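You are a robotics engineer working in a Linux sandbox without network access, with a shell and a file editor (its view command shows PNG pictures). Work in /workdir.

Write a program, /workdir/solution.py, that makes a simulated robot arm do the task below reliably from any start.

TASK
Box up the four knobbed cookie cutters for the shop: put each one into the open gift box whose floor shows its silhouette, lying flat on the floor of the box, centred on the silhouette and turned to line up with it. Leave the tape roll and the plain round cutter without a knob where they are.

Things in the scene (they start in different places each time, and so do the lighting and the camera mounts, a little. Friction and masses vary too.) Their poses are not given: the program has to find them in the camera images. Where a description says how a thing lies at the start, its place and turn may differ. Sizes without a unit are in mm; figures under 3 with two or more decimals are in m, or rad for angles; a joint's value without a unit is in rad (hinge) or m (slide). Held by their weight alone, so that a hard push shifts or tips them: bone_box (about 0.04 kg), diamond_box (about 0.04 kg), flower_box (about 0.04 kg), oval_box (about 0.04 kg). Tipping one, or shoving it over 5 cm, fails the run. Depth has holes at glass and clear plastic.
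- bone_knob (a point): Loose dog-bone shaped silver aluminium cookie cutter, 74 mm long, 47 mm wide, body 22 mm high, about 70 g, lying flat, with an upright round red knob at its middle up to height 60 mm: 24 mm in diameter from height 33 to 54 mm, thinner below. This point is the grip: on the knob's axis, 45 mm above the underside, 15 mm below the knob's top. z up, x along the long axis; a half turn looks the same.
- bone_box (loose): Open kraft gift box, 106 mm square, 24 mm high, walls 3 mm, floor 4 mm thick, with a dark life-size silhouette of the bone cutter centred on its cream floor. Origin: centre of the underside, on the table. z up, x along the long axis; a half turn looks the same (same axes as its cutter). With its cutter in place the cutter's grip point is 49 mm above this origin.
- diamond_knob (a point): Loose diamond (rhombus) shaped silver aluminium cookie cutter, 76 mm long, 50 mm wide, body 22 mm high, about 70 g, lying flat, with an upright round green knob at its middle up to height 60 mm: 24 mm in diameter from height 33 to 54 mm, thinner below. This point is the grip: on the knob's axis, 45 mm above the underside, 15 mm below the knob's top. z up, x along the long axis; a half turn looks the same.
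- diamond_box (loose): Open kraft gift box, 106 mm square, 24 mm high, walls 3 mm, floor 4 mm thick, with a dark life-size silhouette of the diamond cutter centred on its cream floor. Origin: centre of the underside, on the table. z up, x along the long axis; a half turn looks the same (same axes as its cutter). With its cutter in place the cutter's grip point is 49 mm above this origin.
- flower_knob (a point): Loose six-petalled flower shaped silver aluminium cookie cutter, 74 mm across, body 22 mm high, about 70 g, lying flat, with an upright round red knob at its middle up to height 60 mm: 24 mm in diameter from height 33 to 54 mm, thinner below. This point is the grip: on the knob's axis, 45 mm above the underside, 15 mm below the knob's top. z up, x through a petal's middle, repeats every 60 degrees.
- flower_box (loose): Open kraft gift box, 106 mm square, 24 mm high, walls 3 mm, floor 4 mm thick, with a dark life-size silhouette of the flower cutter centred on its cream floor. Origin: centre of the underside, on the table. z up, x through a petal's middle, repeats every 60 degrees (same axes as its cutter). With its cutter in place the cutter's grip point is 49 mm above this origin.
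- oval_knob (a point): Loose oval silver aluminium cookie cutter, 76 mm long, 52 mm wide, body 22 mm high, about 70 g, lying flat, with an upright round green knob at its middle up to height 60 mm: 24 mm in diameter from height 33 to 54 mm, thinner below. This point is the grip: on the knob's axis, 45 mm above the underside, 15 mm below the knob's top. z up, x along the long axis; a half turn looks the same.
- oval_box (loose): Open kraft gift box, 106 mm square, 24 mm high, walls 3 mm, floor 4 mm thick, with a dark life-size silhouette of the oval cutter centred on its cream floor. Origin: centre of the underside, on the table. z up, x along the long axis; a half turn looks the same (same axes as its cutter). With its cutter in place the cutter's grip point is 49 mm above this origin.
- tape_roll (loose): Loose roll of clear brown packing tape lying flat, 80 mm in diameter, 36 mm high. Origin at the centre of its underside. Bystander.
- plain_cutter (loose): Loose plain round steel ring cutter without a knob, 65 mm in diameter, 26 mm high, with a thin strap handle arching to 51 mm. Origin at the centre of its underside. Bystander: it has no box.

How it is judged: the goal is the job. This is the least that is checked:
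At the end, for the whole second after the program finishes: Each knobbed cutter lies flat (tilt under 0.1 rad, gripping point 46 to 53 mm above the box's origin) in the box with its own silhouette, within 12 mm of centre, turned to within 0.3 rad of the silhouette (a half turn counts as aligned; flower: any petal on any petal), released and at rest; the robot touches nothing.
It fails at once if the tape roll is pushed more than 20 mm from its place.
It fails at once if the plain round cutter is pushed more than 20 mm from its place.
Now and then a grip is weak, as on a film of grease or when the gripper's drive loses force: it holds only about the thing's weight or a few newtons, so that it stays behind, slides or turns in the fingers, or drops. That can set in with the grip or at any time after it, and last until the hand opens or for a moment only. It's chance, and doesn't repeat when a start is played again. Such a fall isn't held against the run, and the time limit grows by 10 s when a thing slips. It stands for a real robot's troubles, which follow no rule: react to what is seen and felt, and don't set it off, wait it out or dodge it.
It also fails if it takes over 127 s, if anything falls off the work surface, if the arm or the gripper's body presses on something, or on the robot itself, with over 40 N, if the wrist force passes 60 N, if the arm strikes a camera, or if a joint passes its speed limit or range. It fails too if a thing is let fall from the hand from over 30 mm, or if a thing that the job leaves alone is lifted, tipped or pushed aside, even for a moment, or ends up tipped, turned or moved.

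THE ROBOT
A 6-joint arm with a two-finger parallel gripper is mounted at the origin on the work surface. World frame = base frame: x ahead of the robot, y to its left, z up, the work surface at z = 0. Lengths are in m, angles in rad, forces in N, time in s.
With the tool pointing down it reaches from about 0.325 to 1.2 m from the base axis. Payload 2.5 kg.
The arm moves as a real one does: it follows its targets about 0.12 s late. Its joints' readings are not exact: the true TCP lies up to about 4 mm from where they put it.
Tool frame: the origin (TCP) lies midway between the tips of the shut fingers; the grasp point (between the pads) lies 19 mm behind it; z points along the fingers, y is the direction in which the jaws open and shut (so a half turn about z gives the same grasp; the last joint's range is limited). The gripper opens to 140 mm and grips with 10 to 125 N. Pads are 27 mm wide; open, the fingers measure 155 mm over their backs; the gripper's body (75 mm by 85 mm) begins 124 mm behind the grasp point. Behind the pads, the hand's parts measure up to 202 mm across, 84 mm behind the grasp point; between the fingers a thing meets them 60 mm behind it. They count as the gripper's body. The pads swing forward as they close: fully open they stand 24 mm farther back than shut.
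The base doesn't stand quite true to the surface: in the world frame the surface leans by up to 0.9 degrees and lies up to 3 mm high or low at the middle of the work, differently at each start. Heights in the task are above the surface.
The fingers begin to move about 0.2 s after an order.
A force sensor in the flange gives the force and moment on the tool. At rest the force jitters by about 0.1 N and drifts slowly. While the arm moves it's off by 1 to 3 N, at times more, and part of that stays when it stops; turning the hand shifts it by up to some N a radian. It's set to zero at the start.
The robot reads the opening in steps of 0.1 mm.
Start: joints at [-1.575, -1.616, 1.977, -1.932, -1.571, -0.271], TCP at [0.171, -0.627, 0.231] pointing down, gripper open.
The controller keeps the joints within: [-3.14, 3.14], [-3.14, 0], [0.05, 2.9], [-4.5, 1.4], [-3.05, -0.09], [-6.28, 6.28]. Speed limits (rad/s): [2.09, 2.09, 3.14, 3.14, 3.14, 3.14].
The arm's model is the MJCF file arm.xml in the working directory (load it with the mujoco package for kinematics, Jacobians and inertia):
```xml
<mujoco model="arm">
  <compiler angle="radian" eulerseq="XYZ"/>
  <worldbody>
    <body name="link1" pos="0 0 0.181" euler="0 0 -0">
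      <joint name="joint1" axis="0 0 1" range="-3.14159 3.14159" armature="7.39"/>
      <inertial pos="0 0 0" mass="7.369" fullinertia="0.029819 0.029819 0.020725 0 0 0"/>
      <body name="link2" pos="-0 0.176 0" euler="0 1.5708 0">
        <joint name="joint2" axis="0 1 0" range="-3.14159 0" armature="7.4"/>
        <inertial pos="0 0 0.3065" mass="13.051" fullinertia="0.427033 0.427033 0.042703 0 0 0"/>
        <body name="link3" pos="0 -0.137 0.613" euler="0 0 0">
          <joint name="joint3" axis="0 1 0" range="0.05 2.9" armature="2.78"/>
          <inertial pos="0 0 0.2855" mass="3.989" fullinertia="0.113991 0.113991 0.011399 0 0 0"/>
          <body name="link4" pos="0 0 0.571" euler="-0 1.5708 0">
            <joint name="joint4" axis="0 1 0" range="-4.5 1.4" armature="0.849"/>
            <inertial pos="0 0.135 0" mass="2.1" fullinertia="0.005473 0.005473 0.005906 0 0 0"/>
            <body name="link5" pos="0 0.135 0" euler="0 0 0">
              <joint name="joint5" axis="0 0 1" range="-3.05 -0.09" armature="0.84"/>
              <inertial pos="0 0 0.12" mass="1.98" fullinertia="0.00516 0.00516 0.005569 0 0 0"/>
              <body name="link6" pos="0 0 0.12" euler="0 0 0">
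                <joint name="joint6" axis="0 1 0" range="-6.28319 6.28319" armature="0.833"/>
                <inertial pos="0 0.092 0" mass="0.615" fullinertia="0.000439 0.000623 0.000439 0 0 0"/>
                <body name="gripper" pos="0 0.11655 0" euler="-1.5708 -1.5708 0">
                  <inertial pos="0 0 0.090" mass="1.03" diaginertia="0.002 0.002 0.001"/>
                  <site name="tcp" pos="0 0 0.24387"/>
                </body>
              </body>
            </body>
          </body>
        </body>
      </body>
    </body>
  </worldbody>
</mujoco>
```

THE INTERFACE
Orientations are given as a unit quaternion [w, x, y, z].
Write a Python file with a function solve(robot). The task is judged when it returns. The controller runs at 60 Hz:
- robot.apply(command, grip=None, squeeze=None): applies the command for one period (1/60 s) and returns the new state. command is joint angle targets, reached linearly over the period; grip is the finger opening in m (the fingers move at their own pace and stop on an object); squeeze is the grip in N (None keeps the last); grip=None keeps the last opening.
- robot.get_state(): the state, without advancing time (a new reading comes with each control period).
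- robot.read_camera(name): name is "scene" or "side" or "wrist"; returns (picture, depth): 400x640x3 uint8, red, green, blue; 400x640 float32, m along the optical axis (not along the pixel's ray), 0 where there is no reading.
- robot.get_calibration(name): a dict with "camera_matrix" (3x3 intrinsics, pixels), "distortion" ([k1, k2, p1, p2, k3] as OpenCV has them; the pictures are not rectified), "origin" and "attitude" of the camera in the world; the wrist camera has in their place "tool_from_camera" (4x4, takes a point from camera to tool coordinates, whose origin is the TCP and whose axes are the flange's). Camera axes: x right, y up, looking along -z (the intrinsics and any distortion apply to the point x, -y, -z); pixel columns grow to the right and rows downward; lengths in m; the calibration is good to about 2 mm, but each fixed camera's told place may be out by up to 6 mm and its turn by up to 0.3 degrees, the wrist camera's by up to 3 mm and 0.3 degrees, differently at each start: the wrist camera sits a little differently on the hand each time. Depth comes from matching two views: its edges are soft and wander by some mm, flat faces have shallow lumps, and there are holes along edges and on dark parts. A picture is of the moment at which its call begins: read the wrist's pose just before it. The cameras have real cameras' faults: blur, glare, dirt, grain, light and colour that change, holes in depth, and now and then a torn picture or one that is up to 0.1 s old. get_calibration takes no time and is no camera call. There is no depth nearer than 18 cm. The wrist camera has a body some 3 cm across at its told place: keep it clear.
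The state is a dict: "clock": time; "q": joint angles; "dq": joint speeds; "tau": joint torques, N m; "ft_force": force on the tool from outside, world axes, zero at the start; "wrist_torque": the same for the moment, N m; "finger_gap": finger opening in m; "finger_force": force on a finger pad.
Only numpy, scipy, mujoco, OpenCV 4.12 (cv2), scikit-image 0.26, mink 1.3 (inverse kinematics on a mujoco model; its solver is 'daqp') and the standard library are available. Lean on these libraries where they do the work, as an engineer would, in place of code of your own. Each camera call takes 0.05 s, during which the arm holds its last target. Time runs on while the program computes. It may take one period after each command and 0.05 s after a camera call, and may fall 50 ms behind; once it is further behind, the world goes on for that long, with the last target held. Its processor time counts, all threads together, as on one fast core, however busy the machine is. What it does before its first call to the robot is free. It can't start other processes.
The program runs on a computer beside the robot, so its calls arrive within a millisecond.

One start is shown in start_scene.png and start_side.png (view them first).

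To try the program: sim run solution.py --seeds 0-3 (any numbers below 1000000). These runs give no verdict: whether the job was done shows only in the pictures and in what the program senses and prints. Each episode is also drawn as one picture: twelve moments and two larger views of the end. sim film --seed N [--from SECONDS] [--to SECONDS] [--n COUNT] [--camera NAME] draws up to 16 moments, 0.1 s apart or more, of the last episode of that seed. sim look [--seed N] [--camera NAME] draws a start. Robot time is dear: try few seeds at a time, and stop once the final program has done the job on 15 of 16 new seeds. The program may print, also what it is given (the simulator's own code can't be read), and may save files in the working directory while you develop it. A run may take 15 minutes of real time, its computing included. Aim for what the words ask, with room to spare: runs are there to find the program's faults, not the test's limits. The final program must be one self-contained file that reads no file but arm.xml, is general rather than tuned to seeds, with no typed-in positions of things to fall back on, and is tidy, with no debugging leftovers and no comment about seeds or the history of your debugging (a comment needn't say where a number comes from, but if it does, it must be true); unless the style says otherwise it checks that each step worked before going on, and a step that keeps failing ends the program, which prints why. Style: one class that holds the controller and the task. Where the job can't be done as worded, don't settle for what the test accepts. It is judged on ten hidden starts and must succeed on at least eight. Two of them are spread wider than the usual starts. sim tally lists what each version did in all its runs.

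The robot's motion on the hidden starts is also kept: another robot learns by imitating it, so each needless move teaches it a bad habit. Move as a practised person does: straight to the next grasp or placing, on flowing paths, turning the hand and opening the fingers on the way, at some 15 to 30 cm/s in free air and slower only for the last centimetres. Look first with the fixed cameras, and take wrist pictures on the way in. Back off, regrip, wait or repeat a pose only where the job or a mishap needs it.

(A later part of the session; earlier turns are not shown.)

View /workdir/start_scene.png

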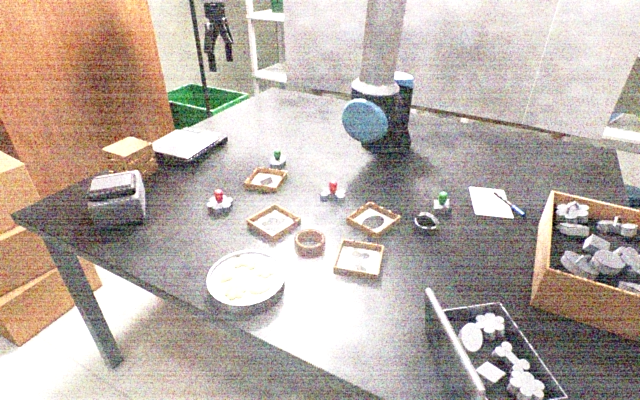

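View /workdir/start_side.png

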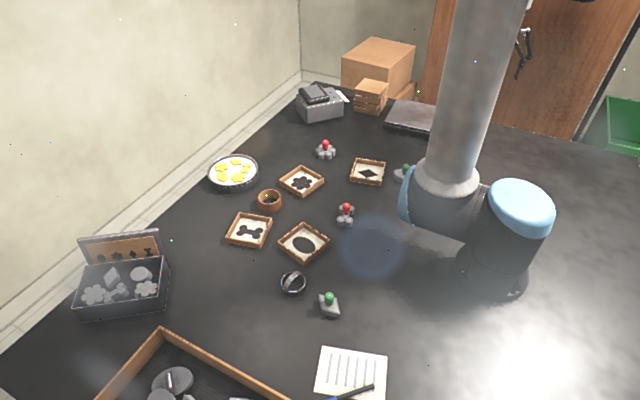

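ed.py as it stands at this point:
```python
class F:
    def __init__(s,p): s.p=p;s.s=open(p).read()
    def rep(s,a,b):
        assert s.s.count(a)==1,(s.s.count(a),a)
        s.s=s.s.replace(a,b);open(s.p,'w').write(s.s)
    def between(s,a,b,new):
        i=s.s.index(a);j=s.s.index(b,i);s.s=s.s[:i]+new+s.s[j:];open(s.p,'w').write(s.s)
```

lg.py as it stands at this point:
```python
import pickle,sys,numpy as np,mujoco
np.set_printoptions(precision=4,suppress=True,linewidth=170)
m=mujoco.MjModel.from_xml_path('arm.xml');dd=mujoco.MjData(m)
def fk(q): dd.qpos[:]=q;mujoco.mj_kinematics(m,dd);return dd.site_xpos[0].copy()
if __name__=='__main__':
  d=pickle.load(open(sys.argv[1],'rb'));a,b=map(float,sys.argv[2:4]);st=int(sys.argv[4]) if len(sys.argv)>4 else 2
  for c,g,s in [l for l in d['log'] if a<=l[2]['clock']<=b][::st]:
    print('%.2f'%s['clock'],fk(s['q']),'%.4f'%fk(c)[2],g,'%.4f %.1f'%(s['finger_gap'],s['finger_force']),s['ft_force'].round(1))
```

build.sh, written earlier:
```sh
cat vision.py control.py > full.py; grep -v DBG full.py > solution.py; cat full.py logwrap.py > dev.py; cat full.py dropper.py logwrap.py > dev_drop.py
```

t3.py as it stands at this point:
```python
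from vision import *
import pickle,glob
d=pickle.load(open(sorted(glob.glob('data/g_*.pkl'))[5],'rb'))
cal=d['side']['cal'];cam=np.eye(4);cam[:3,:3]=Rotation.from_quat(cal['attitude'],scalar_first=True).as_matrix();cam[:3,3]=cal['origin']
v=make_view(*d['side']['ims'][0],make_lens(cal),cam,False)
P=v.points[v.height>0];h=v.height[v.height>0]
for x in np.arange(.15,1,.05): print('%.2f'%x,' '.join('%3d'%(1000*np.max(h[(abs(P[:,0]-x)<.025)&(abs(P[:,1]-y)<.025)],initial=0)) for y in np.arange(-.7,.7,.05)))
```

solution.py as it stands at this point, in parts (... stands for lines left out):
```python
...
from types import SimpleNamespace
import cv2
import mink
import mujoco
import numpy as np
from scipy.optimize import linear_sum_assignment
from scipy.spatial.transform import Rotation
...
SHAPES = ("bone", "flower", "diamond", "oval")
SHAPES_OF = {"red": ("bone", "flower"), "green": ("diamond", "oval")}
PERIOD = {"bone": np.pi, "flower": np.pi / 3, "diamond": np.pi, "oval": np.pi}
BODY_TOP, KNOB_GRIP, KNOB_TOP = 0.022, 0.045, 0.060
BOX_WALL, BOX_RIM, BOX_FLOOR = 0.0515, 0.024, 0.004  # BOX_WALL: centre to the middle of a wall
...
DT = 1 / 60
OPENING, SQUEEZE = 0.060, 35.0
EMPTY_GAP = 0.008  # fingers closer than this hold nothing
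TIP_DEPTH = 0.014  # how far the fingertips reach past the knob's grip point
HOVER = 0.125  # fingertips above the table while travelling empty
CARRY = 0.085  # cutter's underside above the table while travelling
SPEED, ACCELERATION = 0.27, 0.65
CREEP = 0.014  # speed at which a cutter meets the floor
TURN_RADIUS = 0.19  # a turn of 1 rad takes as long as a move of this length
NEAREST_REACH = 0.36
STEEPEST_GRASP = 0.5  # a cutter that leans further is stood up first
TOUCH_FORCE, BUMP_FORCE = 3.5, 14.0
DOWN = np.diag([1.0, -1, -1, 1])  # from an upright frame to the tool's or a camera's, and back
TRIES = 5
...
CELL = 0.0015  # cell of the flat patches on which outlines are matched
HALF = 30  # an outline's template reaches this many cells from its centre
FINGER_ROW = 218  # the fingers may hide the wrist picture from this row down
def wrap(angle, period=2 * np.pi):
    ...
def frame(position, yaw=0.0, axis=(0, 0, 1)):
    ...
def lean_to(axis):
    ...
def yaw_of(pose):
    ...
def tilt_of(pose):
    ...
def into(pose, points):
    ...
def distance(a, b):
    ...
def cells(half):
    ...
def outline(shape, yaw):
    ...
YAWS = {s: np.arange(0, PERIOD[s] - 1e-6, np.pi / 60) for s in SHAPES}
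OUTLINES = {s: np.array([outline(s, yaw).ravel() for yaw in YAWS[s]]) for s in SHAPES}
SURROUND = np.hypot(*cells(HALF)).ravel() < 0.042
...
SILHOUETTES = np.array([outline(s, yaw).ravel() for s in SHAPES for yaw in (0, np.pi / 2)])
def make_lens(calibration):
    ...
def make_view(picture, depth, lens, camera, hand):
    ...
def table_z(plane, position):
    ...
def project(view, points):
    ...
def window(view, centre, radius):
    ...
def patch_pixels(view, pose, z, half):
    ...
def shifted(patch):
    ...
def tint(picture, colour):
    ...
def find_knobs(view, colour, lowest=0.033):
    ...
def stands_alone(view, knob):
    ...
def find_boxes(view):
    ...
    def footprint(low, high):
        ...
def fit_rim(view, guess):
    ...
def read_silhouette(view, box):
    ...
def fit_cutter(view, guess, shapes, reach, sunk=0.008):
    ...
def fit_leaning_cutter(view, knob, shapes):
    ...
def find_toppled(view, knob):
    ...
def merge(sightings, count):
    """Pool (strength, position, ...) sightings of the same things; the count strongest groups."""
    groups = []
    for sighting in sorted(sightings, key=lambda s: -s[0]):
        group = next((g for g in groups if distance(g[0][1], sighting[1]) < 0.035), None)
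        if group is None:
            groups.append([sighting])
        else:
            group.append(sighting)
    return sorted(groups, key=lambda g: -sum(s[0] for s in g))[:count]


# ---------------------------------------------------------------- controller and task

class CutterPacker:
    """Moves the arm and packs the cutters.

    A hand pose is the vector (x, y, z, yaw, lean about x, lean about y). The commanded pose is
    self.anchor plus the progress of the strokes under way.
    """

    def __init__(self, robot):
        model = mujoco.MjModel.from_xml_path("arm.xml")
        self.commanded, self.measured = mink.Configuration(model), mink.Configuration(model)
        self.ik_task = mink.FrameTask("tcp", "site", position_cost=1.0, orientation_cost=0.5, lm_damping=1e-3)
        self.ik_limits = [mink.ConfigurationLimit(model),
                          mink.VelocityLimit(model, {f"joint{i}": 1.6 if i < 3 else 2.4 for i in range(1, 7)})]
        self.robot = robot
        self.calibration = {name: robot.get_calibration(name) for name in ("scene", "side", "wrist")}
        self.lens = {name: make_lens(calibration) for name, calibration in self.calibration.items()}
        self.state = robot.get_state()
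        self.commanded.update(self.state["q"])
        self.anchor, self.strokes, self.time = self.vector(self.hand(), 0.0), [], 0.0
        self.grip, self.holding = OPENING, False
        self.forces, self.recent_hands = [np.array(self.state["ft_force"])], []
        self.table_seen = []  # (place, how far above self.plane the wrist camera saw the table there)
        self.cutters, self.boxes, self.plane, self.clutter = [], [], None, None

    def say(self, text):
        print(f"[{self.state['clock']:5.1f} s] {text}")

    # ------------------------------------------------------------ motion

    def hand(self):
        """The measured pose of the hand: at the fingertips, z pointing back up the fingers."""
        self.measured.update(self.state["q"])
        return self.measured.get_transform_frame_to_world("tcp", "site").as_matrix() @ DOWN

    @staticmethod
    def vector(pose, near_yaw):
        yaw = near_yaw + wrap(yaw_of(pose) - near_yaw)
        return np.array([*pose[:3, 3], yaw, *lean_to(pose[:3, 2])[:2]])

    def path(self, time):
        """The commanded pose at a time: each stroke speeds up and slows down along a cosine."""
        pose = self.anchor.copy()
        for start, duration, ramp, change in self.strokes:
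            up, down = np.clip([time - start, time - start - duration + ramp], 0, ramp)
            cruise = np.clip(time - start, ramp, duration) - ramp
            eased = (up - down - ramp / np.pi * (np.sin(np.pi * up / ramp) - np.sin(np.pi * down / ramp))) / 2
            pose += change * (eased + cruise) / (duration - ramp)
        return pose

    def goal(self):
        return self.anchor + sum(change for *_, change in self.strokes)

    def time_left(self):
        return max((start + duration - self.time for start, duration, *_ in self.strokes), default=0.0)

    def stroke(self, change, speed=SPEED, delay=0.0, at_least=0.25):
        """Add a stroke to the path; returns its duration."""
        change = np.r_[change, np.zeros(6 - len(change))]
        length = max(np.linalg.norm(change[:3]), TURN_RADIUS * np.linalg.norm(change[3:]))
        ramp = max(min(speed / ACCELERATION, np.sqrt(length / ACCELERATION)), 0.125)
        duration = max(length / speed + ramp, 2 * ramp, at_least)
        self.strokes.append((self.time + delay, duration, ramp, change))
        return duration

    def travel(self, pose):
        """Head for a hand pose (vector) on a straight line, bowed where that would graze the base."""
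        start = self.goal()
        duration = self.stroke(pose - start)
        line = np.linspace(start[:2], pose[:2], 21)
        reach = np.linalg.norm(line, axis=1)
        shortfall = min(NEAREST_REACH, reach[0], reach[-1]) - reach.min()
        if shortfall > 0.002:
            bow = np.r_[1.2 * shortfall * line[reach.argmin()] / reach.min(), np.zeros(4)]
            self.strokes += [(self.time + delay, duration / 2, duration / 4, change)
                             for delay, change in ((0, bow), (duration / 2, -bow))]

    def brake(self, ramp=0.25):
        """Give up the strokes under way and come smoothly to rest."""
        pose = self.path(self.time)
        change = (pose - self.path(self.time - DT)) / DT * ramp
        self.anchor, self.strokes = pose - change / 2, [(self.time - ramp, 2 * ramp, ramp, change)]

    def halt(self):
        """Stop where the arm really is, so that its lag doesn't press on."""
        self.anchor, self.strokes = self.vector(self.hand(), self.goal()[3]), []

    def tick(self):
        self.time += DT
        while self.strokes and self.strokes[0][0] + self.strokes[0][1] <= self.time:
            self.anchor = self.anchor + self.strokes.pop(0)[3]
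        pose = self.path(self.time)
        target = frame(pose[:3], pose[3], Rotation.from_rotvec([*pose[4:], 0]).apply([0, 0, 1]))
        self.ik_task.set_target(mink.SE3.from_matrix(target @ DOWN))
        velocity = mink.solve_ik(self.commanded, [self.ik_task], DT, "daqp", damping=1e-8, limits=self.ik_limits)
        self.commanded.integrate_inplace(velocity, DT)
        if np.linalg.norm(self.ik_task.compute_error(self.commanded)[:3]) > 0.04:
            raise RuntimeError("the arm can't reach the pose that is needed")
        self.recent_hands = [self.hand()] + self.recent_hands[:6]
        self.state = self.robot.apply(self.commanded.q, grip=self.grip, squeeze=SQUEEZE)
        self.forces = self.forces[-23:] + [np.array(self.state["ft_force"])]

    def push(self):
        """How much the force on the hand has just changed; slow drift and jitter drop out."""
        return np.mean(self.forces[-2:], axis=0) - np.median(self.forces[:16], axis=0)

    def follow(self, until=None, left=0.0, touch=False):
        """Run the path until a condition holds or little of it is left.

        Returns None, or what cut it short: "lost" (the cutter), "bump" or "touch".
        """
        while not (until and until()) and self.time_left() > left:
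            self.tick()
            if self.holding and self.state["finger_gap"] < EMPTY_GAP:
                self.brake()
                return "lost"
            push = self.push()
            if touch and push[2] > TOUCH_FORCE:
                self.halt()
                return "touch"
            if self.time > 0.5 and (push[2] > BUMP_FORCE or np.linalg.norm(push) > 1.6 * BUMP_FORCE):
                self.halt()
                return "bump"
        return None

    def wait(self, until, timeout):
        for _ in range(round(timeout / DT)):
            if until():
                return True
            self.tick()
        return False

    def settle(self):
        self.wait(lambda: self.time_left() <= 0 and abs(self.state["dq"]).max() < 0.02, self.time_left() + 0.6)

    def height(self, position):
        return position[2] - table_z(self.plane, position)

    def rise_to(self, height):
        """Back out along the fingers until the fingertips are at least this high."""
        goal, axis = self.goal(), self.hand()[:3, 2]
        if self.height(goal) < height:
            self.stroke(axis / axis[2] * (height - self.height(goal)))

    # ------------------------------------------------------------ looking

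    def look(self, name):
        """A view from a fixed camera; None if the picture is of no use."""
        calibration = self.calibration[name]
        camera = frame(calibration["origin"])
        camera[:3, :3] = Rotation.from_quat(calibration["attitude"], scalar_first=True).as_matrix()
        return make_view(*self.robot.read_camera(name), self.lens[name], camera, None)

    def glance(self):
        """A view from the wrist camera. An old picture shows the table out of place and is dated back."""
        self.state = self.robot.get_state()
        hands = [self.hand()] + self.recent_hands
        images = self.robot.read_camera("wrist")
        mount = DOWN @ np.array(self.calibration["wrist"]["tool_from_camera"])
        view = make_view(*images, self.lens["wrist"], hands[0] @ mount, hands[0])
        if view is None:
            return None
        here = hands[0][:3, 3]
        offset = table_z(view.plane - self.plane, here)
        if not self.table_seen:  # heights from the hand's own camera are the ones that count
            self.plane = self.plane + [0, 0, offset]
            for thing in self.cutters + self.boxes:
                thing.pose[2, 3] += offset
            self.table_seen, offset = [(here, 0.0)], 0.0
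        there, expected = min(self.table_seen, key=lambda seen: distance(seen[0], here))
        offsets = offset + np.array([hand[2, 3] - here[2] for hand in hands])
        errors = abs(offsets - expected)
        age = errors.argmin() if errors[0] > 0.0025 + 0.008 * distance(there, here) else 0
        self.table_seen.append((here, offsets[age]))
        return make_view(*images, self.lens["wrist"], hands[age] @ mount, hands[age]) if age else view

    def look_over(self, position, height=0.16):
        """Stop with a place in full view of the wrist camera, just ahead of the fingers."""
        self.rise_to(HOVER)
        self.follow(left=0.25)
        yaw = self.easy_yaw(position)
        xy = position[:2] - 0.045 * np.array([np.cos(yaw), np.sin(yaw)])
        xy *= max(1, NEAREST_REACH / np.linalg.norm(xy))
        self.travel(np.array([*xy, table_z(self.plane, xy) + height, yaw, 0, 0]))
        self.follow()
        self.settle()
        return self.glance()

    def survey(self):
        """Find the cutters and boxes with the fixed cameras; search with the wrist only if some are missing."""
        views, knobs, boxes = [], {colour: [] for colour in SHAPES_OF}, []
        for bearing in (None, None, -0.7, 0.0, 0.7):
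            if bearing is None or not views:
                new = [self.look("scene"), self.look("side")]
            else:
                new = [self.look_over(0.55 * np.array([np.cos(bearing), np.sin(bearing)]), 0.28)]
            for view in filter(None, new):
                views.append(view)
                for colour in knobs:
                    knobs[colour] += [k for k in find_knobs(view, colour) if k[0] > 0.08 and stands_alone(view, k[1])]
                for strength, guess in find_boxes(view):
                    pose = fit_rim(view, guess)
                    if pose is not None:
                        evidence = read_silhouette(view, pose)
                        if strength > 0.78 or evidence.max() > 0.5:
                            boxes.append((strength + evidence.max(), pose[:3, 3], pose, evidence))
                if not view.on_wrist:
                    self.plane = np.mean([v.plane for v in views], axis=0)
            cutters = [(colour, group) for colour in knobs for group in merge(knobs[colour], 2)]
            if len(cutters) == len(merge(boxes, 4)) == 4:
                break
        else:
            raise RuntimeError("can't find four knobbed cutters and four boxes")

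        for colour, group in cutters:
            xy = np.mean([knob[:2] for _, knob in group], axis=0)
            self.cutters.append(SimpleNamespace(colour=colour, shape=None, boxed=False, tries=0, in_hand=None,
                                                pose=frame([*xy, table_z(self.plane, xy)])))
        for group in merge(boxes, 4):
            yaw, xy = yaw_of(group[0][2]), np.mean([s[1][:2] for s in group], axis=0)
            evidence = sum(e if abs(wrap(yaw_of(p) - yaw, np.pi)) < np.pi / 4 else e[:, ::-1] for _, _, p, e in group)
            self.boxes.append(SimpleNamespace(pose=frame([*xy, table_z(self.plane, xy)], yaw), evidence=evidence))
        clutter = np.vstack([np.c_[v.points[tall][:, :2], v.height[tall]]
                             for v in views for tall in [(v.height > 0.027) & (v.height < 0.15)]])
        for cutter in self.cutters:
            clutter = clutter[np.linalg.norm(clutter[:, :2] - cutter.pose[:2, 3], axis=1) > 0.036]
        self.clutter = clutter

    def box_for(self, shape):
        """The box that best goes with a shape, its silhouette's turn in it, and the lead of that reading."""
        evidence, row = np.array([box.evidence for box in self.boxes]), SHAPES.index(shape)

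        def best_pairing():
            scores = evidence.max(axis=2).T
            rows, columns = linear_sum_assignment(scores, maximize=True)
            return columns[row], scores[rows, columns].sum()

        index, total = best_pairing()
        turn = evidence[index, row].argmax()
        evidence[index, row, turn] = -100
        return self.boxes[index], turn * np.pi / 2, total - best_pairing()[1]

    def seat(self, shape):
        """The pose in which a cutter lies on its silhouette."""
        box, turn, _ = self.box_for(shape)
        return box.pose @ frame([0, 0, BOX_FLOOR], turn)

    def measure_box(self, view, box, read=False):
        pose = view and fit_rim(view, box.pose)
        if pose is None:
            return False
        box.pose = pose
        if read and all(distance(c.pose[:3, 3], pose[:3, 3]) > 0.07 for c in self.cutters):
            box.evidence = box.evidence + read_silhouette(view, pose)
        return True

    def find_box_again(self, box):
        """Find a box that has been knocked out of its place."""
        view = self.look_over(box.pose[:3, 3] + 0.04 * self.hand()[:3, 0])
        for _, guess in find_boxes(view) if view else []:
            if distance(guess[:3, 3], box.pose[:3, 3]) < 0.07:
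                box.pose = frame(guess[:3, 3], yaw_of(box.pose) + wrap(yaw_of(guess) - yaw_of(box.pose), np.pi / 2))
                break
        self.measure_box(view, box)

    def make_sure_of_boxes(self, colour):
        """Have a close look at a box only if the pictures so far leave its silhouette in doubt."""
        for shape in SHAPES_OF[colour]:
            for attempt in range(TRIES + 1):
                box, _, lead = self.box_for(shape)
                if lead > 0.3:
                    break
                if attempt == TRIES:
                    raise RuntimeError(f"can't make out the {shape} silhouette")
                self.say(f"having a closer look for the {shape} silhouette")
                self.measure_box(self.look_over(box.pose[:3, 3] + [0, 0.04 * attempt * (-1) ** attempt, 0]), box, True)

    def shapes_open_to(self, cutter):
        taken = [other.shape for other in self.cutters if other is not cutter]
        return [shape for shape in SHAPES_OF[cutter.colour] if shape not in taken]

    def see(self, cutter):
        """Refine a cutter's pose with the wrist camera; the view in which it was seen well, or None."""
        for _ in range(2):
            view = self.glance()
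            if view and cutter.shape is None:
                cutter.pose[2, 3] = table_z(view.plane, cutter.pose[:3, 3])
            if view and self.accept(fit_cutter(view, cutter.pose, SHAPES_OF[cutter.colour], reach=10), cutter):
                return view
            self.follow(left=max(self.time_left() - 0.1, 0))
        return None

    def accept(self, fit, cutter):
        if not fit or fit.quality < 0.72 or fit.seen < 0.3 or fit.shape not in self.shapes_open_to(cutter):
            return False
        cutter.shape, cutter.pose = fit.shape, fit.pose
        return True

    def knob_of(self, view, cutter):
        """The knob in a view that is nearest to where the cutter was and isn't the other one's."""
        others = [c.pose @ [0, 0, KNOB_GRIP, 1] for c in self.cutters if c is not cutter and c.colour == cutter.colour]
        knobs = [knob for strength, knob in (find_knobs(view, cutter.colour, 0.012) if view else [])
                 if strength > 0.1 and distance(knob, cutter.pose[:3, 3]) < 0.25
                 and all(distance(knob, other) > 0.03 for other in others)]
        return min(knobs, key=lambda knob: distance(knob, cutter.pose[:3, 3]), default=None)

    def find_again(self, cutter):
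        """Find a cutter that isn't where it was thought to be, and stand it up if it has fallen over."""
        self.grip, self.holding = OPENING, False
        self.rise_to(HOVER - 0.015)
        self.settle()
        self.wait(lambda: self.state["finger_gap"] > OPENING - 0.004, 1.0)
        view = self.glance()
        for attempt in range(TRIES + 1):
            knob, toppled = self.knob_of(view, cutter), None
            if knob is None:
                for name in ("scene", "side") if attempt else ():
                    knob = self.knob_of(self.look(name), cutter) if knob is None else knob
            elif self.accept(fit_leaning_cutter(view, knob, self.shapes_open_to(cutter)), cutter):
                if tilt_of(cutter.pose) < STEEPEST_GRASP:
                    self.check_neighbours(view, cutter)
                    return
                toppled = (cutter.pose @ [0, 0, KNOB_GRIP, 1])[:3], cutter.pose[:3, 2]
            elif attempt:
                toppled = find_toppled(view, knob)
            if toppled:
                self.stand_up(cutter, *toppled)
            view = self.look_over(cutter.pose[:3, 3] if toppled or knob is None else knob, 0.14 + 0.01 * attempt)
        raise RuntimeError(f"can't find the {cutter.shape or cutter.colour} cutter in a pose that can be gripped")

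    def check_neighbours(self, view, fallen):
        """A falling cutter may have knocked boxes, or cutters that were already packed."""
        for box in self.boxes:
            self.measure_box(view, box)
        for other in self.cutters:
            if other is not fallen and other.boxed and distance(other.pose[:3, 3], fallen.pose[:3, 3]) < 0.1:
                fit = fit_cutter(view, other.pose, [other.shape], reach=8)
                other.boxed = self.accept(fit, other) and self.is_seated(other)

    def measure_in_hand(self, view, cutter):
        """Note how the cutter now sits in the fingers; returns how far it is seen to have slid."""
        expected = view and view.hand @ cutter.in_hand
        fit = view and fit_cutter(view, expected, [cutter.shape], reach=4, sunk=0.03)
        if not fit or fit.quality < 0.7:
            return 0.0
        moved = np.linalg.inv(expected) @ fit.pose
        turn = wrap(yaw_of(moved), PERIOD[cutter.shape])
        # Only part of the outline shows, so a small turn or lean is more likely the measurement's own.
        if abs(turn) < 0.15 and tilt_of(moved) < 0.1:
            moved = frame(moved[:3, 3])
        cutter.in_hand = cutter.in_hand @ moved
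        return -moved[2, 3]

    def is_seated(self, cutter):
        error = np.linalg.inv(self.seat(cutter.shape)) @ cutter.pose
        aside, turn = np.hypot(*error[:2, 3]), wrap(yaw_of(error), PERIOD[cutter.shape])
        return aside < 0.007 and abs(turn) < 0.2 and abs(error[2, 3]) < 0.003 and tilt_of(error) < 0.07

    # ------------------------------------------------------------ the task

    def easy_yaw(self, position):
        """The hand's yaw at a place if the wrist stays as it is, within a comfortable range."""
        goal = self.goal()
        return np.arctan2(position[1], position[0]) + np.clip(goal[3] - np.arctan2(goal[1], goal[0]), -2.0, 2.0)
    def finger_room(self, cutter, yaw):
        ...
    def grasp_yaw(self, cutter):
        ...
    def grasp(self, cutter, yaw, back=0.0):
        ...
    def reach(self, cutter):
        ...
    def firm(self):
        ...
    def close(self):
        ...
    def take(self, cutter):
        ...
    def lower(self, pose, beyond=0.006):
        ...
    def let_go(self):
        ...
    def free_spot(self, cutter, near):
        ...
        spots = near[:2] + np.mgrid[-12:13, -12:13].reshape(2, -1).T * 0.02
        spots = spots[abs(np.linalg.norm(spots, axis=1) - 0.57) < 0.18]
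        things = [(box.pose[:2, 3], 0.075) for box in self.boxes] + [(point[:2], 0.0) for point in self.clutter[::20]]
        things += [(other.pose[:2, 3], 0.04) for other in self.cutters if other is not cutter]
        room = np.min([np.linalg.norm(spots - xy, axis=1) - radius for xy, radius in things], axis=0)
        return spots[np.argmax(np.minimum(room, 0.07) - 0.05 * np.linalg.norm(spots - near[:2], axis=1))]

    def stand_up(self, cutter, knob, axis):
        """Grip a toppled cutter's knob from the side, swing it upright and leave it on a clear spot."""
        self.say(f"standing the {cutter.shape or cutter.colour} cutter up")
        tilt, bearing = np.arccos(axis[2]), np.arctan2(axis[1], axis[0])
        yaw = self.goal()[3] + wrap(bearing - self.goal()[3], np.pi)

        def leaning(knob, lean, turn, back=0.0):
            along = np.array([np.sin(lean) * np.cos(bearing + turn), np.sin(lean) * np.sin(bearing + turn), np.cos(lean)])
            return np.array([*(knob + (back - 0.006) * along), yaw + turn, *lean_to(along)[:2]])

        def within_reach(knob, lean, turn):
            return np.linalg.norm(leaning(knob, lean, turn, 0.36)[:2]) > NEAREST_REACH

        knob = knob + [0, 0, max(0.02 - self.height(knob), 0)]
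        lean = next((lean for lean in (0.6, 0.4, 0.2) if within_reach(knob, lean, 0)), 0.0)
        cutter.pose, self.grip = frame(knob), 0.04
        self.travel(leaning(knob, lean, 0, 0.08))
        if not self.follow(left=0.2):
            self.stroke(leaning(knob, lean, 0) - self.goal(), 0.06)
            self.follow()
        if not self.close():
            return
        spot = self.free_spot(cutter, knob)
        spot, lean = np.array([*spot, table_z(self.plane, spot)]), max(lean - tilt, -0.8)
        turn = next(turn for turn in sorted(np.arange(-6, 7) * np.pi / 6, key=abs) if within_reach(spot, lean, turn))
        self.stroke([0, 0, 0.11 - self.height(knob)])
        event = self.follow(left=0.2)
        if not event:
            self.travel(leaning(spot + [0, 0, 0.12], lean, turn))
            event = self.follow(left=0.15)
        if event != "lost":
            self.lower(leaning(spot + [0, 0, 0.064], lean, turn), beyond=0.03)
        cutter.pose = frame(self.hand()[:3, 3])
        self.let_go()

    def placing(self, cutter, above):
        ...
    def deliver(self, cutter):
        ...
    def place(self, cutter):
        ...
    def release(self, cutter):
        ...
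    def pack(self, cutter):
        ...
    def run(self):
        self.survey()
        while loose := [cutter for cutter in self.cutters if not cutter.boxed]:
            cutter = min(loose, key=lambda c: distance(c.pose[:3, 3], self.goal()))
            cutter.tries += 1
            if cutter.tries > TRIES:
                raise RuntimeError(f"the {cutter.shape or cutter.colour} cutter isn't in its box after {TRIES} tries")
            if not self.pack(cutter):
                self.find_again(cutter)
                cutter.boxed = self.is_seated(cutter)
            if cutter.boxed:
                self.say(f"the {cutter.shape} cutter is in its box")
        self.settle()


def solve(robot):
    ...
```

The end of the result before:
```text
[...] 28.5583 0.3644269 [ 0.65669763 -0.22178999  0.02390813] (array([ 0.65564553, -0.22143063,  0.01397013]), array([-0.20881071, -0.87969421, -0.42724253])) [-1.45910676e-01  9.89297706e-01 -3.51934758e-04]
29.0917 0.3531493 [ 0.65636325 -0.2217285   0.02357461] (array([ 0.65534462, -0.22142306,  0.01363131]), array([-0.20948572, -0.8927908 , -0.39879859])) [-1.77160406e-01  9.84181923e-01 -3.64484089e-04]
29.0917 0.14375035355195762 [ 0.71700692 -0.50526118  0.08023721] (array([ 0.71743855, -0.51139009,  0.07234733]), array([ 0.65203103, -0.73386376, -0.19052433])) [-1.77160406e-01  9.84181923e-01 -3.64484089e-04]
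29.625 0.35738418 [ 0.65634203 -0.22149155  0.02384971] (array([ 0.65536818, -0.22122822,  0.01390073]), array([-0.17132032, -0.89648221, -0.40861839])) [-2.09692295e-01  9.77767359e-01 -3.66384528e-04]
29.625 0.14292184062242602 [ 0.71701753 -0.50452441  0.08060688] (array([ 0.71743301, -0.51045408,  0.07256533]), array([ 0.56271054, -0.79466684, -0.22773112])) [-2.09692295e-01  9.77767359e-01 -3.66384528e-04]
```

```bash
cd /workdir; python - <<'E'
from ed import F
c=F('control.py')
c.between("    def knob_of(","    def find_again",'''    def knob_of(self, view, cutter):
        """The knob in a view nearest to where the cutter was that belongs to no other cutter or tall thing."""
        others = [c.pose @ [0, 0, KNOB_GRIP, 1] for c in self.cutters if c is not cutter and c.colour == cutter.colour]
        tall = self.clutter[self.clutter[:, 2] > 0.07, :2]
        knobs = [knob for strength, knob in (find_knobs(view, cutter.colour, 0.012) if view else [])
                 if strength > 0.1 and distance(knob, cutter.pose[:3, 3]) < 0.25
                 and all(distance(knob, other) > 0.025 for other in others)
                 and (np.linalg.norm(tall - knob[:2], axis=1) < 0.015).sum() < 10]
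        return min(knobs, key=lambda knob: distance(knob, cutter.pose[:3, 3]), default=None)

''')
E
sh build.sh; sim run dev_drop.py --seeds 5-6 > o.txt; grep -v -E "glance|DBG hand \[|DBG box|corr" o.txt
```

```text
seed 5: ran (77.85 s, 0.42 s of it while the program computed)
  peaks (forces smoothed over 0.04 s; joint_speed as a share of its limit): {'wrist_N': 28.99, 'joint_speed': 0.55}
  printed:
    [  3.0 s] DBG fit ('flower', 0.92, 0.69)
    [  3.0 s] DBG seat flower [-0.0419  0.2012 -0.0014] 0.03 0.01
    [  5.5 s] lost the flower cutter on the way
    [  6.0 s] DBG fit ('flower', 0.9, 0.66)
    [  6.0 s] DBG seat flower [-0.0094  0.0121 -0.0002] 0.08 0.01
    [  6.5 s] DBG fit ('flower', 0.91, 0.64)
    [  6.5 s] DBG seat flower [-0.0091  0.0118 -0.0001] 0.13 0.02
    [  9.0 s] DBG end touch -0.0005
    [  9.7 s] DBG fit ('flower', 0.92, 0.59)
    [  9.7 s] DBG seat flower [-0.0012  0.0028 -0.0002] -0.05 0.02
    [  9.7 s] the flower cutter is in its box
    [ 11.4 s] DBG fit ('oval', 0.93, 0.64)
    [ 11.4 s] DBG seat oval [ 0.0963 -0.3403 -0.0085] 1.28 0.02
    [ 14.3 s] lost the oval cutter on the way
    [ 14.8 s] DBG fit ('oval', 0.65, 0.96)
    [ 15.8 s] DBG fit None
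    [ 15.8 s] standing the oval cutter up
    [ 15.8 s] DBG topple [0.465 0.109 0.014] [ 0.39 -0.84 -0.37]
    [ 23.9 s] DBG fit ('oval', 0.94, 0.74)
    [ 23.9 s] DBG seat oval [ 0.0235 -0.1426 -0.0057] 0.55 0.01
    [ 24.5 s] DBG fit ('oval', 0.94, 0.69)
    [ 24.5 s] DBG seat oval [ 0.0234 -0.1425 -0.0059] 0.55 0.01
    [ 27.6 s] DBG end touch -0.0004
    [ 28.3 s] DBG fit ('oval', 0.94, 0.62)
    [ 28.3 s] DBG seat oval [ 0.0012  0.0002 -0.0004] 0.05 0.01
    [ 28.3 s] the oval cutter is in its box
    [ 29.3 s] DBG fit ('diamond', 0.89, 0.58)
    [ 29.3 s] DBG seat diamond [-0.2686  0.2992  0.0012] -0.72 0.02
    [ 32.4 s] lost the diamond cutter on the way
    [ 32.9 s] DBG fit None
    [ 33.6 s] DBG fit ('diamond', 0.35, 0.78)
    [ 33.6 s] standing the diamond cutter up
    [ 33.6 s] DBG topple [ 0.684 -0.213  0.013] [ 0.84 -0.46 -0.27]
    [ 38.8 s] DBG fit None
    [ 38.8 s] standing the diamond cutter up
    [ 38.8 s] DBG topple [ 0.683 -0.207  0.02 ] [ 0.88 -0.06 -0.48]
    [ 47.3 s] DBG fit ('diamond', 0.86, 0.59)
    [ 47.3 s] DBG seat diamond [ 0.0373 -0.1292 -0.0062] 1.34 0.02
    [ 48.0 s] DBG fit ('diamond', 0.89, 0.53)
    [ 48.0 s] DBG seat diamond [ 0.0381 -0.1296 -0.0061] 1.39 0.02
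    [ 51.5 s] DBG end touch -0.0001
    [ 52.2 s] DBG fit ('diamond', 0.93, 0.45)
    [ 52.2 s] DBG seat diamond [ 0.0003  0.0009 -0.0003] -0.06 0.02
    [ 52.2 s] the diamond cutter is in its box
    [ 53.8 s] DBG fit ('bone', 0.89, 0.73)
    [ 53.8 s] DBG seat bone [ 0.0229 -0.2483 -0.0076] 0.38 0.02
    [ 56.4 s] lost the bone cutter on the way
    [ 58.2 s] DBG fit ('bone', 0.59, 0.79)
    [ 58.2 s] standing the bone cutter up
    [ 58.2 s] DBG topple [0.647 0.388 0.023] [ 0.3   0.93 -0.21]
    [ 62.9 s] DBG fit ('bone', 0.67, 0.68)
    [ 62.9 s] standing the bone cutter up
    [ 62.9 s] DBG topple [0.643 0.387 0.022] [-0.03  0.91 -0.42]
    [ 71.4 s] DBG fit ('bone', 0.9, 0.75)
    [ 71.4 s] DBG seat bone [-0.0885  0.0911 -0.003 ] -0.03 0.01
    [ 72.2 s] DBG fit ('bone', 0.91, 0.67)
    [ 72.2 s] DBG seat bone [-0.0879  0.0888 -0.003 ] -0.02 0.01
    [ 75.2 s] DBG end touch -0.0005
    [ 75.9 s] DBG fit ('bone', 0.88, 0.56)
    [ 75.9 s] DBG seat bone [-0.0008  0.0025 -0.0002] 0.00 0.02
    [ 75.9 s] the bone cutter is in its box
    data/r_18878274.pkl
    force drops at [5.22, 14.08, 32.18, 56.15]
seed 6: ran (38.3 s, 0.22 s of it while the program computed)
  peaks (forces smoothed over 0.04 s; joint_speed as a share of its limit): {'wrist_N': 14.45, 'joint_speed': 0.6}
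  printed:
    [  2.9 s] DBG fit ('diamond', 0.91, 0.56)
    [  2.9 s] DBG seat diamond [-0.2084 -0.139  -0.0028] 0.07 0.02
    [  5.4 s] lost the diamond cutter on the way
    [  5.8 s] DBG fit ('diamond', 0.9, 0.58)
    [  5.8 s] DBG seat diamond [-0.0732 -0.0229  0.0207] 0.06 0.02
    [  6.7 s] DBG fit ('diamond', 0.9, 0.55)
    [  6.7 s] DBG seat diamond [-0.0743 -0.0235  0.0208] 0.12 0.02
    [  9.5 s] DBG end touch 0.0003
    [ 10.2 s] DBG fit ('diamond', 0.9, 0.54)
    [ 10.2 s] DBG seat diamond [-0.0007  0.0025 -0.    ] -0.05 0.03
    [ 10.2 s] the diamond cutter is in its box
    [ 11.2 s] DBG fit ('flower', 0.9, 0.69)
    [ 11.2 s] DBG seat flower [-0.0932 -0.204  -0.005 ] -0.20 0.01
    [ 13.7 s] lost the flower cutter on the way
    [ 14.2 s] DBG fit ('flower', 0.89, 0.74)
    [ 14.2 s] DBG seat flower [-0.0136 -0.0051  0.    ] -0.30 0.01
    [ 15.1 s] DBG fit ('flower', 0.88, 0.67)
    [ 15.1 s] DBG seat flower [-0.013  -0.0039 -0.    ] -0.29 0.02
    [ 17.8 s] DBG end touch 0.0002
    [ 18.5 s] DBG fit ('flower', 0.9, 0.62)
    [ 18.5 s] DBG seat flower [-0.002   0.0013 -0.0001] 0.00 0.02
    [ 18.5 s] the flower cutter is in its box
    [ 19.6 s] DBG fit ('bone', 0.88, 0.61)
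    [ 19.6 s] DBG seat bone [-0.0643  0.294  -0.0029] 1.39 0.01
    [ 22.4 s] lost the bone cutter on the way
    [ 22.9 s] DBG fit ('bone', 0.84, 0.69)
    [ 22.9 s] DBG seat bone [-0.0035  0.022   0.0001] -0.23 0.02
    [ 23.4 s] DBG fit ('bone', 0.8, 0.63)
    [ 23.4 s] DBG seat bone [-0.0032  0.023   0.    ] -0.28 0.02
    [ 26.1 s] DBG end touch 0.0002
    [ 26.8 s] DBG fit ('bone', 0.87, 0.6)
    [ 26.8 s] DBG seat bone [-0.0031 -0.     -0.    ] 0.06 0.02
    [ 26.8 s] the bone cutter is in its box
    [ 28.1 s] DBG fit ('oval', 0.94, 0.66)
    [ 28.1 s] DBG seat oval [ 0.2152  0.1488 -0.0052] 0.68 0.01
    [ 30.6 s] lost the oval cutter on the way
    [ 31.9 s] DBG fit ('oval', 0.93, 0.68)
    [ 31.9 s] DBG seat oval [0.0831 0.0408 0.0089] 0.12 0.35
    [ 32.8 s] DBG fit ('oval', 0.93, 0.69)
    [ 32.8 s] DBG seat oval [0.0846 0.0424 0.0079] 0.18 0.35
    [ 35.7 s] DBG end touch 0.0006
    [ 36.4 s] DBG fit ('oval', 0.95, 0.62)
    [ 36.4 s] DBG seat oval [0.0014 0.0007 0.    ] 0.06 0.02
    [ 36.4 s] the oval cutter is in its box
    data/r_18824589.pkl
    force drops at [5.14, 13.49, 22.19, 30.34]
seed 5 drawn, picture: /workdir/pics/film_24_5.png
seed 6 drawn, picture: /workdir/pics/film_24_6.png
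2 run
```

```bash
cd /workdir; python lg.py data/r_18878274.pkl 35 37.9 6;  python lg.py data/r_18878274.pkl 59.3 62 6; sim film --seed 5 --from 34 --to 47 --n 16 --camera wrist
```

```text
35.00 [ 0.7194 -0.2322  0.0762] 0.0717 0.04 0.0400 0.0 [ 2.7 -3.3  0.6]
35.10 [ 0.7175 -0.2317  0.0717] 0.0667 0.04 0.0400 0.0 [ 1.8 -3.4  0.1]
35.20 [ 0.7147 -0.2302  0.0669] 0.0618 0.04 0.0400 0.0 [ 1.9 -3.6 -0.1]
35.30 [ 0.7117 -0.2286  0.0621] 0.0568 0.04 0.0400 0.0 [ 2.2 -3.6  0.8]
35.40 [ 0.7087 -0.2269  0.0572] 0.0519 0.04 0.0400 0.0 [ 2.1 -3.1  1.9]
35.50 [ 0.7058 -0.2253  0.0522] 0.0469 0.04 0.0400 0.0 [ 2.7 -3.4  1.1]
35.60 [ 0.7028 -0.2237  0.0473] 0.0420 0.04 0.0400 0.0 [ 1.5 -4.1  0.7]
35.70 [ 0.6998 -0.222   0.0423] 0.0370 0.04 0.0400 0.0 [ 1.8 -3.7  1.8]
35.80 [ 0.6969 -0.2204  0.0374] 0.0321 0.04 0.0400 0.0 [ 2.3 -3.7  0.4]
35.90 [ 0.6939 -0.2188  0.0324] 0.0271 0.04 0.0400 0.0 [ 3.  -3.3  0.5]
36.00 [ 0.6909 -0.2172  0.0275] 0.0221 0.04 0.0400 0.0 [ 2.  -4.3  0.6]
36.10 [ 0.6889 -0.2162  0.0235] 0.0244 0.0 0.0400 14.7 [11.1 -8.2 29.1]
36.20 [ 0.6892 -0.2162  0.0242] 0.0244 0.0 0.0400 5.8 [ 4.4 -2.6  6.8]
36.30 [ 0.6893 -0.2165  0.0247] 0.0244 0.0 0.0342 6.4 [ 1.7 -7.3 11.6]
36.40 [ 0.6896 -0.217   0.0252] 0.0244 0.0 0.0094 6.9 [ 1.6 -8.1 13.1]
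36.50 [ 0.6895 -0.2169  0.0252] 0.0244 0.0 0.0001 6.4 [ 1.8 -7.9 13.1]
36.60 [ 0.6895 -0.2169  0.0252] 0.0244 0.0 0.0001 6.4 [ 1.8 -7.5 13. ]
36.70 [ 0.6895 -0.2169  0.0252] 0.0244 0.0 0.0001 6.4 [ 2.  -7.4 13.1]
36.80 [ 0.6895 -0.2169  0.0252] 0.0244 0.06 0.0001 6.4 [ 2.  -7.5 13.2]
36.90 [ 0.6895 -0.2169  0.0252] 0.0244 0.06 0.0001 6.4 [ 1.5 -7.5 12.6]
37.00 [ 0.6897 -0.2167  0.0252] 0.0244 0.06 0.0060 7.3 [ 5.2  0.  13. ]
37.10 [ 0.6895 -0.2162  0.025 ] 0.0244 0.06 0.0307 5.0 [ 2.  -1.3  7.2]
37.20 [ 0.6893 -0.2162  0.0246] 0.0254 0.06 0.0558 0.1 [ 2.1 -2.6  0.8]
37.30 [ 0.69   -0.2166  0.0259] 0.0320 0.06 0.0600 0.0 [ 0.9 -3.3  0.1]
37.40 [ 0.6938 -0.2187  0.0324] 0.0465 0.06 0.0600 0.0 [ 0.3 -4.2 -0.9]
37.50 [ 0.7021 -0.2233  0.0463] 0.0673 0.06 0.0600 0.0 [ 2.2 -3.9  0.5]
37.60 [ 0.7141 -0.2299  0.0659] 0.0892 0.06 0.0600 0.0 [ 1.  -2.8  0.3]
37.70 [ 0.7269 -0.237   0.0871] 0.1072 0.06 0.0600 0.0 [ 1.5 -3.7  0.8]
37.80 [ 0.7375 -0.2429  0.1049] 0.1178 0.06 0.0600 0.0 [ 2.8 -4.3  1.4]
37.90 [ 0.7423 -0.2457  0.1158] 0.1225 0.06 0.0600 0.0 [ 4.5 -4.6  1.3]
59.30 [0.6575 0.4216 0.0752] 0.0702 0.04 0.0400 0.0 [ 2.8  2.5 -2.7]
59.40 [0.6565 0.4184 0.0705] 0.0652 0.04 0.0400 0.0 [ 2.8  1.6 -2.2]
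59.50 [0.6555 0.4152 0.0656] 0.0603 0.04 0.0400 0.0 [ 2.6  1.8 -1.6]
59.60 [0.6545 0.412  0.0607] 0.0553 0.04 0.0400 0.0 [ 2.2  3.5 -0.9]
59.70 [0.6534 0.4087 0.0557] 0.0504 0.04 0.0400 0.0 [ 2.8  2.7 -1.3]
59.80 [0.6524 0.4055 0.0508] 0.0454 0.04 0.0400 0.0 [ 1.8  3.6 -1.2]
59.90 [0.6514 0.4023 0.0458] 0.0405 0.04 0.0400 0.0 [ 2.7  1.6 -2.4]
60.00 [0.6503 0.3991 0.0409] 0.0355 0.04 0.0400 0.0 [ 3.1  3.2 -2. ]
60.10 [0.6493 0.3958 0.0359] 0.0306 0.04 0.0400 0.0 [ 3.3  2.4 -2.5]
60.20 [0.6488 0.393  0.0317] 0.0321 0.0 0.0400 17.3 [ 0.8 13.4 32.7]
60.30 [0.6489 0.3931 0.0322] 0.0321 0.0 0.0400 5.4 [ 0.5  3.3 11.7]
60.40 [0.6489 0.3934 0.0327] 0.0321 0.0 0.0377 5.6 [-1.9  4.3 10.2]
60.50 [0.6492 0.3935 0.0332] 0.0321 0.0 0.0139 12.8 [-2.1  2.4 16.8]
60.60 [0.6498 0.3934 0.0336] 0.0321 0.0 0.0000 7.9 [ 6.5 -0.1 12.7]
60.70 [0.65   0.3933 0.0335] 0.0321 0.0 -0.0000 7.6 [ 6.6 -0.9 11.7]
60.80 [0.65   0.3933 0.0335] 0.0321 0.0 -0.0000 7.6 [ 6.5 -0.9 12. ]
60.90 [0.65   0.3933 0.0335] 0.0321 0.06 -0.0000 7.6 [ 6.3 -0.7 11.8]
61.00 [0.65   0.3933 0.0335] 0.0321 0.06 -0.0000 7.6 [ 6.5 -1.  11.4]
61.10 [0.65   0.3933 0.0335] 0.0321 0.06 0.0023 7.6 [ 7.1 -0.6 12.5]
61.20 [0.65   0.3933 0.0335] 0.0321 0.06 0.0265 6.3 [ 5.6  0.2 10.2]
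61.30 [0.6492 0.3933 0.0329] 0.0327 0.06 0.0515 1.7 [ 1.1  2.9 -0.3]
61.40 [0.6488 0.394  0.0332] 0.0380 0.06 0.0600 0.0 [ 3.   1.6 -2.9]
61.50 [0.6497 0.3974 0.0385] 0.0513 0.06 0.0600 0.0 [ 2.1  0.8 -4.6]
61.60 [0.6524 0.4057 0.0511] 0.0713 0.06 0.0600 0.0 [ 1.7  1.7 -1.6]
61.70 [0.6565 0.4181 0.0701] 0.0934 0.06 0.0600 0.0 [ 1.3  0.9 -3.2]
61.80 [0.6611 0.432  0.0914] 0.1124 0.06 0.0600 0.0 [ 2.4  2.1 -2.3]
61.90 [0.6651 0.4442 0.1101] 0.1242 0.06 0.0600 0.0 [ 3.6  3.  -1.8]
62.00 [0.6672 0.4518 0.1223] 0.1295 0.06 0.0600 0.0 [ 3.4  3.  -1.6]
picture: /workdir/pics/part_0_5.png
```

```bash
cd /workdir; python - <<'E'
from ed import F
c=F('control.py');v=F('vision.py')
c.rep("self.stand_up(cutter, *toppled)","self.stand_up(cutter, view, *toppled)")
c.rep("def stand_up(self, cutter, knob, axis)","def stand_up(self, cutter, view, knob, axis)")
c.between("        knob = knob + [0, 0, max(0.02","        spot = self.free_spot",'''        def in_the_way(lean):
            x, y, z = into(self.matrix(leaning(knob, lean, 0)), view.points[window(view, knob, 0.08)]).reshape(-1, 3).T
            return ((abs(x) < 0.017) & (abs(abs(y) - 0.023) < 0.008) & (z > -0.003) & (z < 0.06)).sum()

        knob = knob + [0, 0, max(0.018 - self.height(knob), 0)]
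        lean = min((0.6, 0.45, 0.3, 0.15, 0.0),
                   key=lambda lean: (not within_reach(knob, lean, 0), in_the_way(lean) // 8))
        cutter.pose, self.grip = frame(knob), 0.04
        self.travel(leaning(knob, lean, 0, 0.08))
        if self.follow(left=0.2):
            return
        self.stroke(leaning(knob, lean, 0) - self.goal(), 0.05)
        if self.follow() or not self.close():
            return
''')
c.rep('''        pose = self.path(self.time)
        target = frame(pose[:3], pose[3], Rotation.from_rotvec([*pose[4:], 0]).apply([0, 0, 1]))
        self.ik_task.set_target(mink.SE3.from_matrix(target @ DOWN))
''','''        self.ik_task.set_target(mink.SE3.from_matrix(self.matrix(self.path(self.time)) @ DOWN))
''')
c.rep("    def path(self",'''    @staticmethod
    def matrix(pose):
        return frame(pose[:3], pose[3], Rotation.from_rotvec([*pose[4:], 0]).apply([0, 0, 1]))

    def path(self''')
c.rep("fit.quality < 0.72","fit.quality < 0.75")
c.between("    def is_seated","    # ------------------------------------------------------------ the task",'''    def seating_error(self, cutter):
        """How far a cutter is from lying on its silhouette: aside, up, turn and tilt."""
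        error = np.linalg.inv(self.seat(cutter.shape)) @ cutter.pose
        return np.abs([np.hypot(*error[:2, 3]), error[2, 3], wrap(yaw_of(error), PERIOD[cutter.shape]), tilt_of(error)])

    def is_seated(self, cutter):
        return (self.seating_error(cutter) < [0.007, 0.003, 0.2, 0.08]).all()

''')
c.rep('''                self.say(f"the {cutter.shape} cutter is in its box")''','''                aside, _, turn, _ = self.seating_error(cutter)
                self.say(f"the {cutter.shape} cutter is in its box, {1000 * aside:.0f} mm and {turn:.2f} rad off")''')
E
sh build.sh
cat > t6.py <<'E'
from solution import *
import pickle,glob
np.set_printoptions(precision=2,suppress=True,linewidth=170)
for f in sorted(glob.glob('data/g_*.pkl')):
  d=pickle.load(open(f,'rb'))
  for k in range(3):
    class R:
        def get_calibration(s,n): return d[n]['cal']
        def get_state(s): return d['state']
        def read_camera(s,n): return d[n]['ims'][k]
    p=CutterPacker(R());p.survey()
    vs=[p.look(n) for n in('scene','side')]
    g={c:[round(float(sum(x[0] for x in gr)),2) for gr in merge([x for v in vs for x in find_knobs(v,c) if x[0]>.08 and stands_alone(v,x[1])],4)] for c in SHAPES_OF}
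    print(g,np.array([p.box_for(s)[2] for s in SHAPES]),np.array([p.grasp_yaw(c)-p.easy_yaw(c.pose[:3,3]) for c in p.cutters]),np.array([p.finger_room(c,p.grasp_yaw(c))*1000 for c in p.cutters]).round())
E
OMP_NUM_THREADS=1 python t6.py
cat > sp.py <<'E'
from lg import *
import cv2
d=pickle.load(open(sys.argv[1],'rb'));L=d['log'];t=np.array([l[2]['clock'] for l in L]);P=np.array([fk(l[2]['q']) for l in L]);v=np.linalg.norm(np.gradient(P,t,axis=0),axis=1)
im=np.full((800,1500,3),255,'u1')
for y in (.1,.2,.3): cv2.line(im,(0,int(390-y*1000)),(1500,int(390-y*1000)),(200,200,200))
cv2.polylines(im,[np.c_[t*55,390-v*1000].astype('i4')],0,(255,0,0));cv2.polylines(im,[np.c_[t*55,390-P[:,2]*1000].astype('i4')],0,(0,0,255))
cv2.polylines(im,[np.c_[750+P[:,1]*1100,780-P[:,2]*1100].astype('i4')],0,(0,0,0));cv2.imwrite('a.png',im)
E
python sp.py data/r_18272121.pkl
```

View /workdir/a.png

```text
{'red': [0.86, 0.84], 'green': [0.58, 0.52]} [2.87 2.25 1.15 3.06] [ 0.26  0.   -1.31 -0.26] [16. 17. 14. 15.]
{'red': [0.84, 0.82], 'green': [0.58, 0.53]} [2.86 2.32 1.11 2.99] [-0.26  0.    0.   -0.26] [10. 56. 87. 14.]
{'red': [0.86, 0.86], 'green': [0.56, 0.53]} [2.89 2.24 0.98 2.99] [ 0.    0.   -0.52  0.  ] [71. 16. 17. 14.]
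{'red': [1.06, 1.03], 'green': [0.67, 0.64]} [2.88 2.66 2.05 0.94] [ 1.31 -0.26 -1.57 -0.26] [15. 15. 14. 16.]
Traceback (most recent call last):
  File "/workdir/t6.py", line 11, in <module>
    p=CutterPacker(R());p.survey()
                        ~~~~~~~~^^
  File "/workdir/solution.py", line 582, in survey
    new = [self.look_over(0.55 * np.array([np.cos(bearing), np.sin(bearing)]), 0.28)]
           ~~~~~~~~~~~~~~^^^^^^^^^^^^^^^^^^^^^^^^^^^^^^^^^^^^^^^^^^^^^^^^^^^^^^^^^^^
  File "/workdir/solution.py", line 571, in look_over
    self.follow()
    ~~~~~~~~~~~^^
  File "/workdir/solution.py", line 499, in follow
    self.tick()
    ~~~~~~~~~^^
  File "/workdir/solution.py", line 486, in tick
    self.state = self.robot.apply(self.commanded.q, grip=self.grip, squeeze=SQUEEZE)
                 ^^^^^^^^^^^^^^^^
AttributeError: 'R' object has no attribute 'apply'
```

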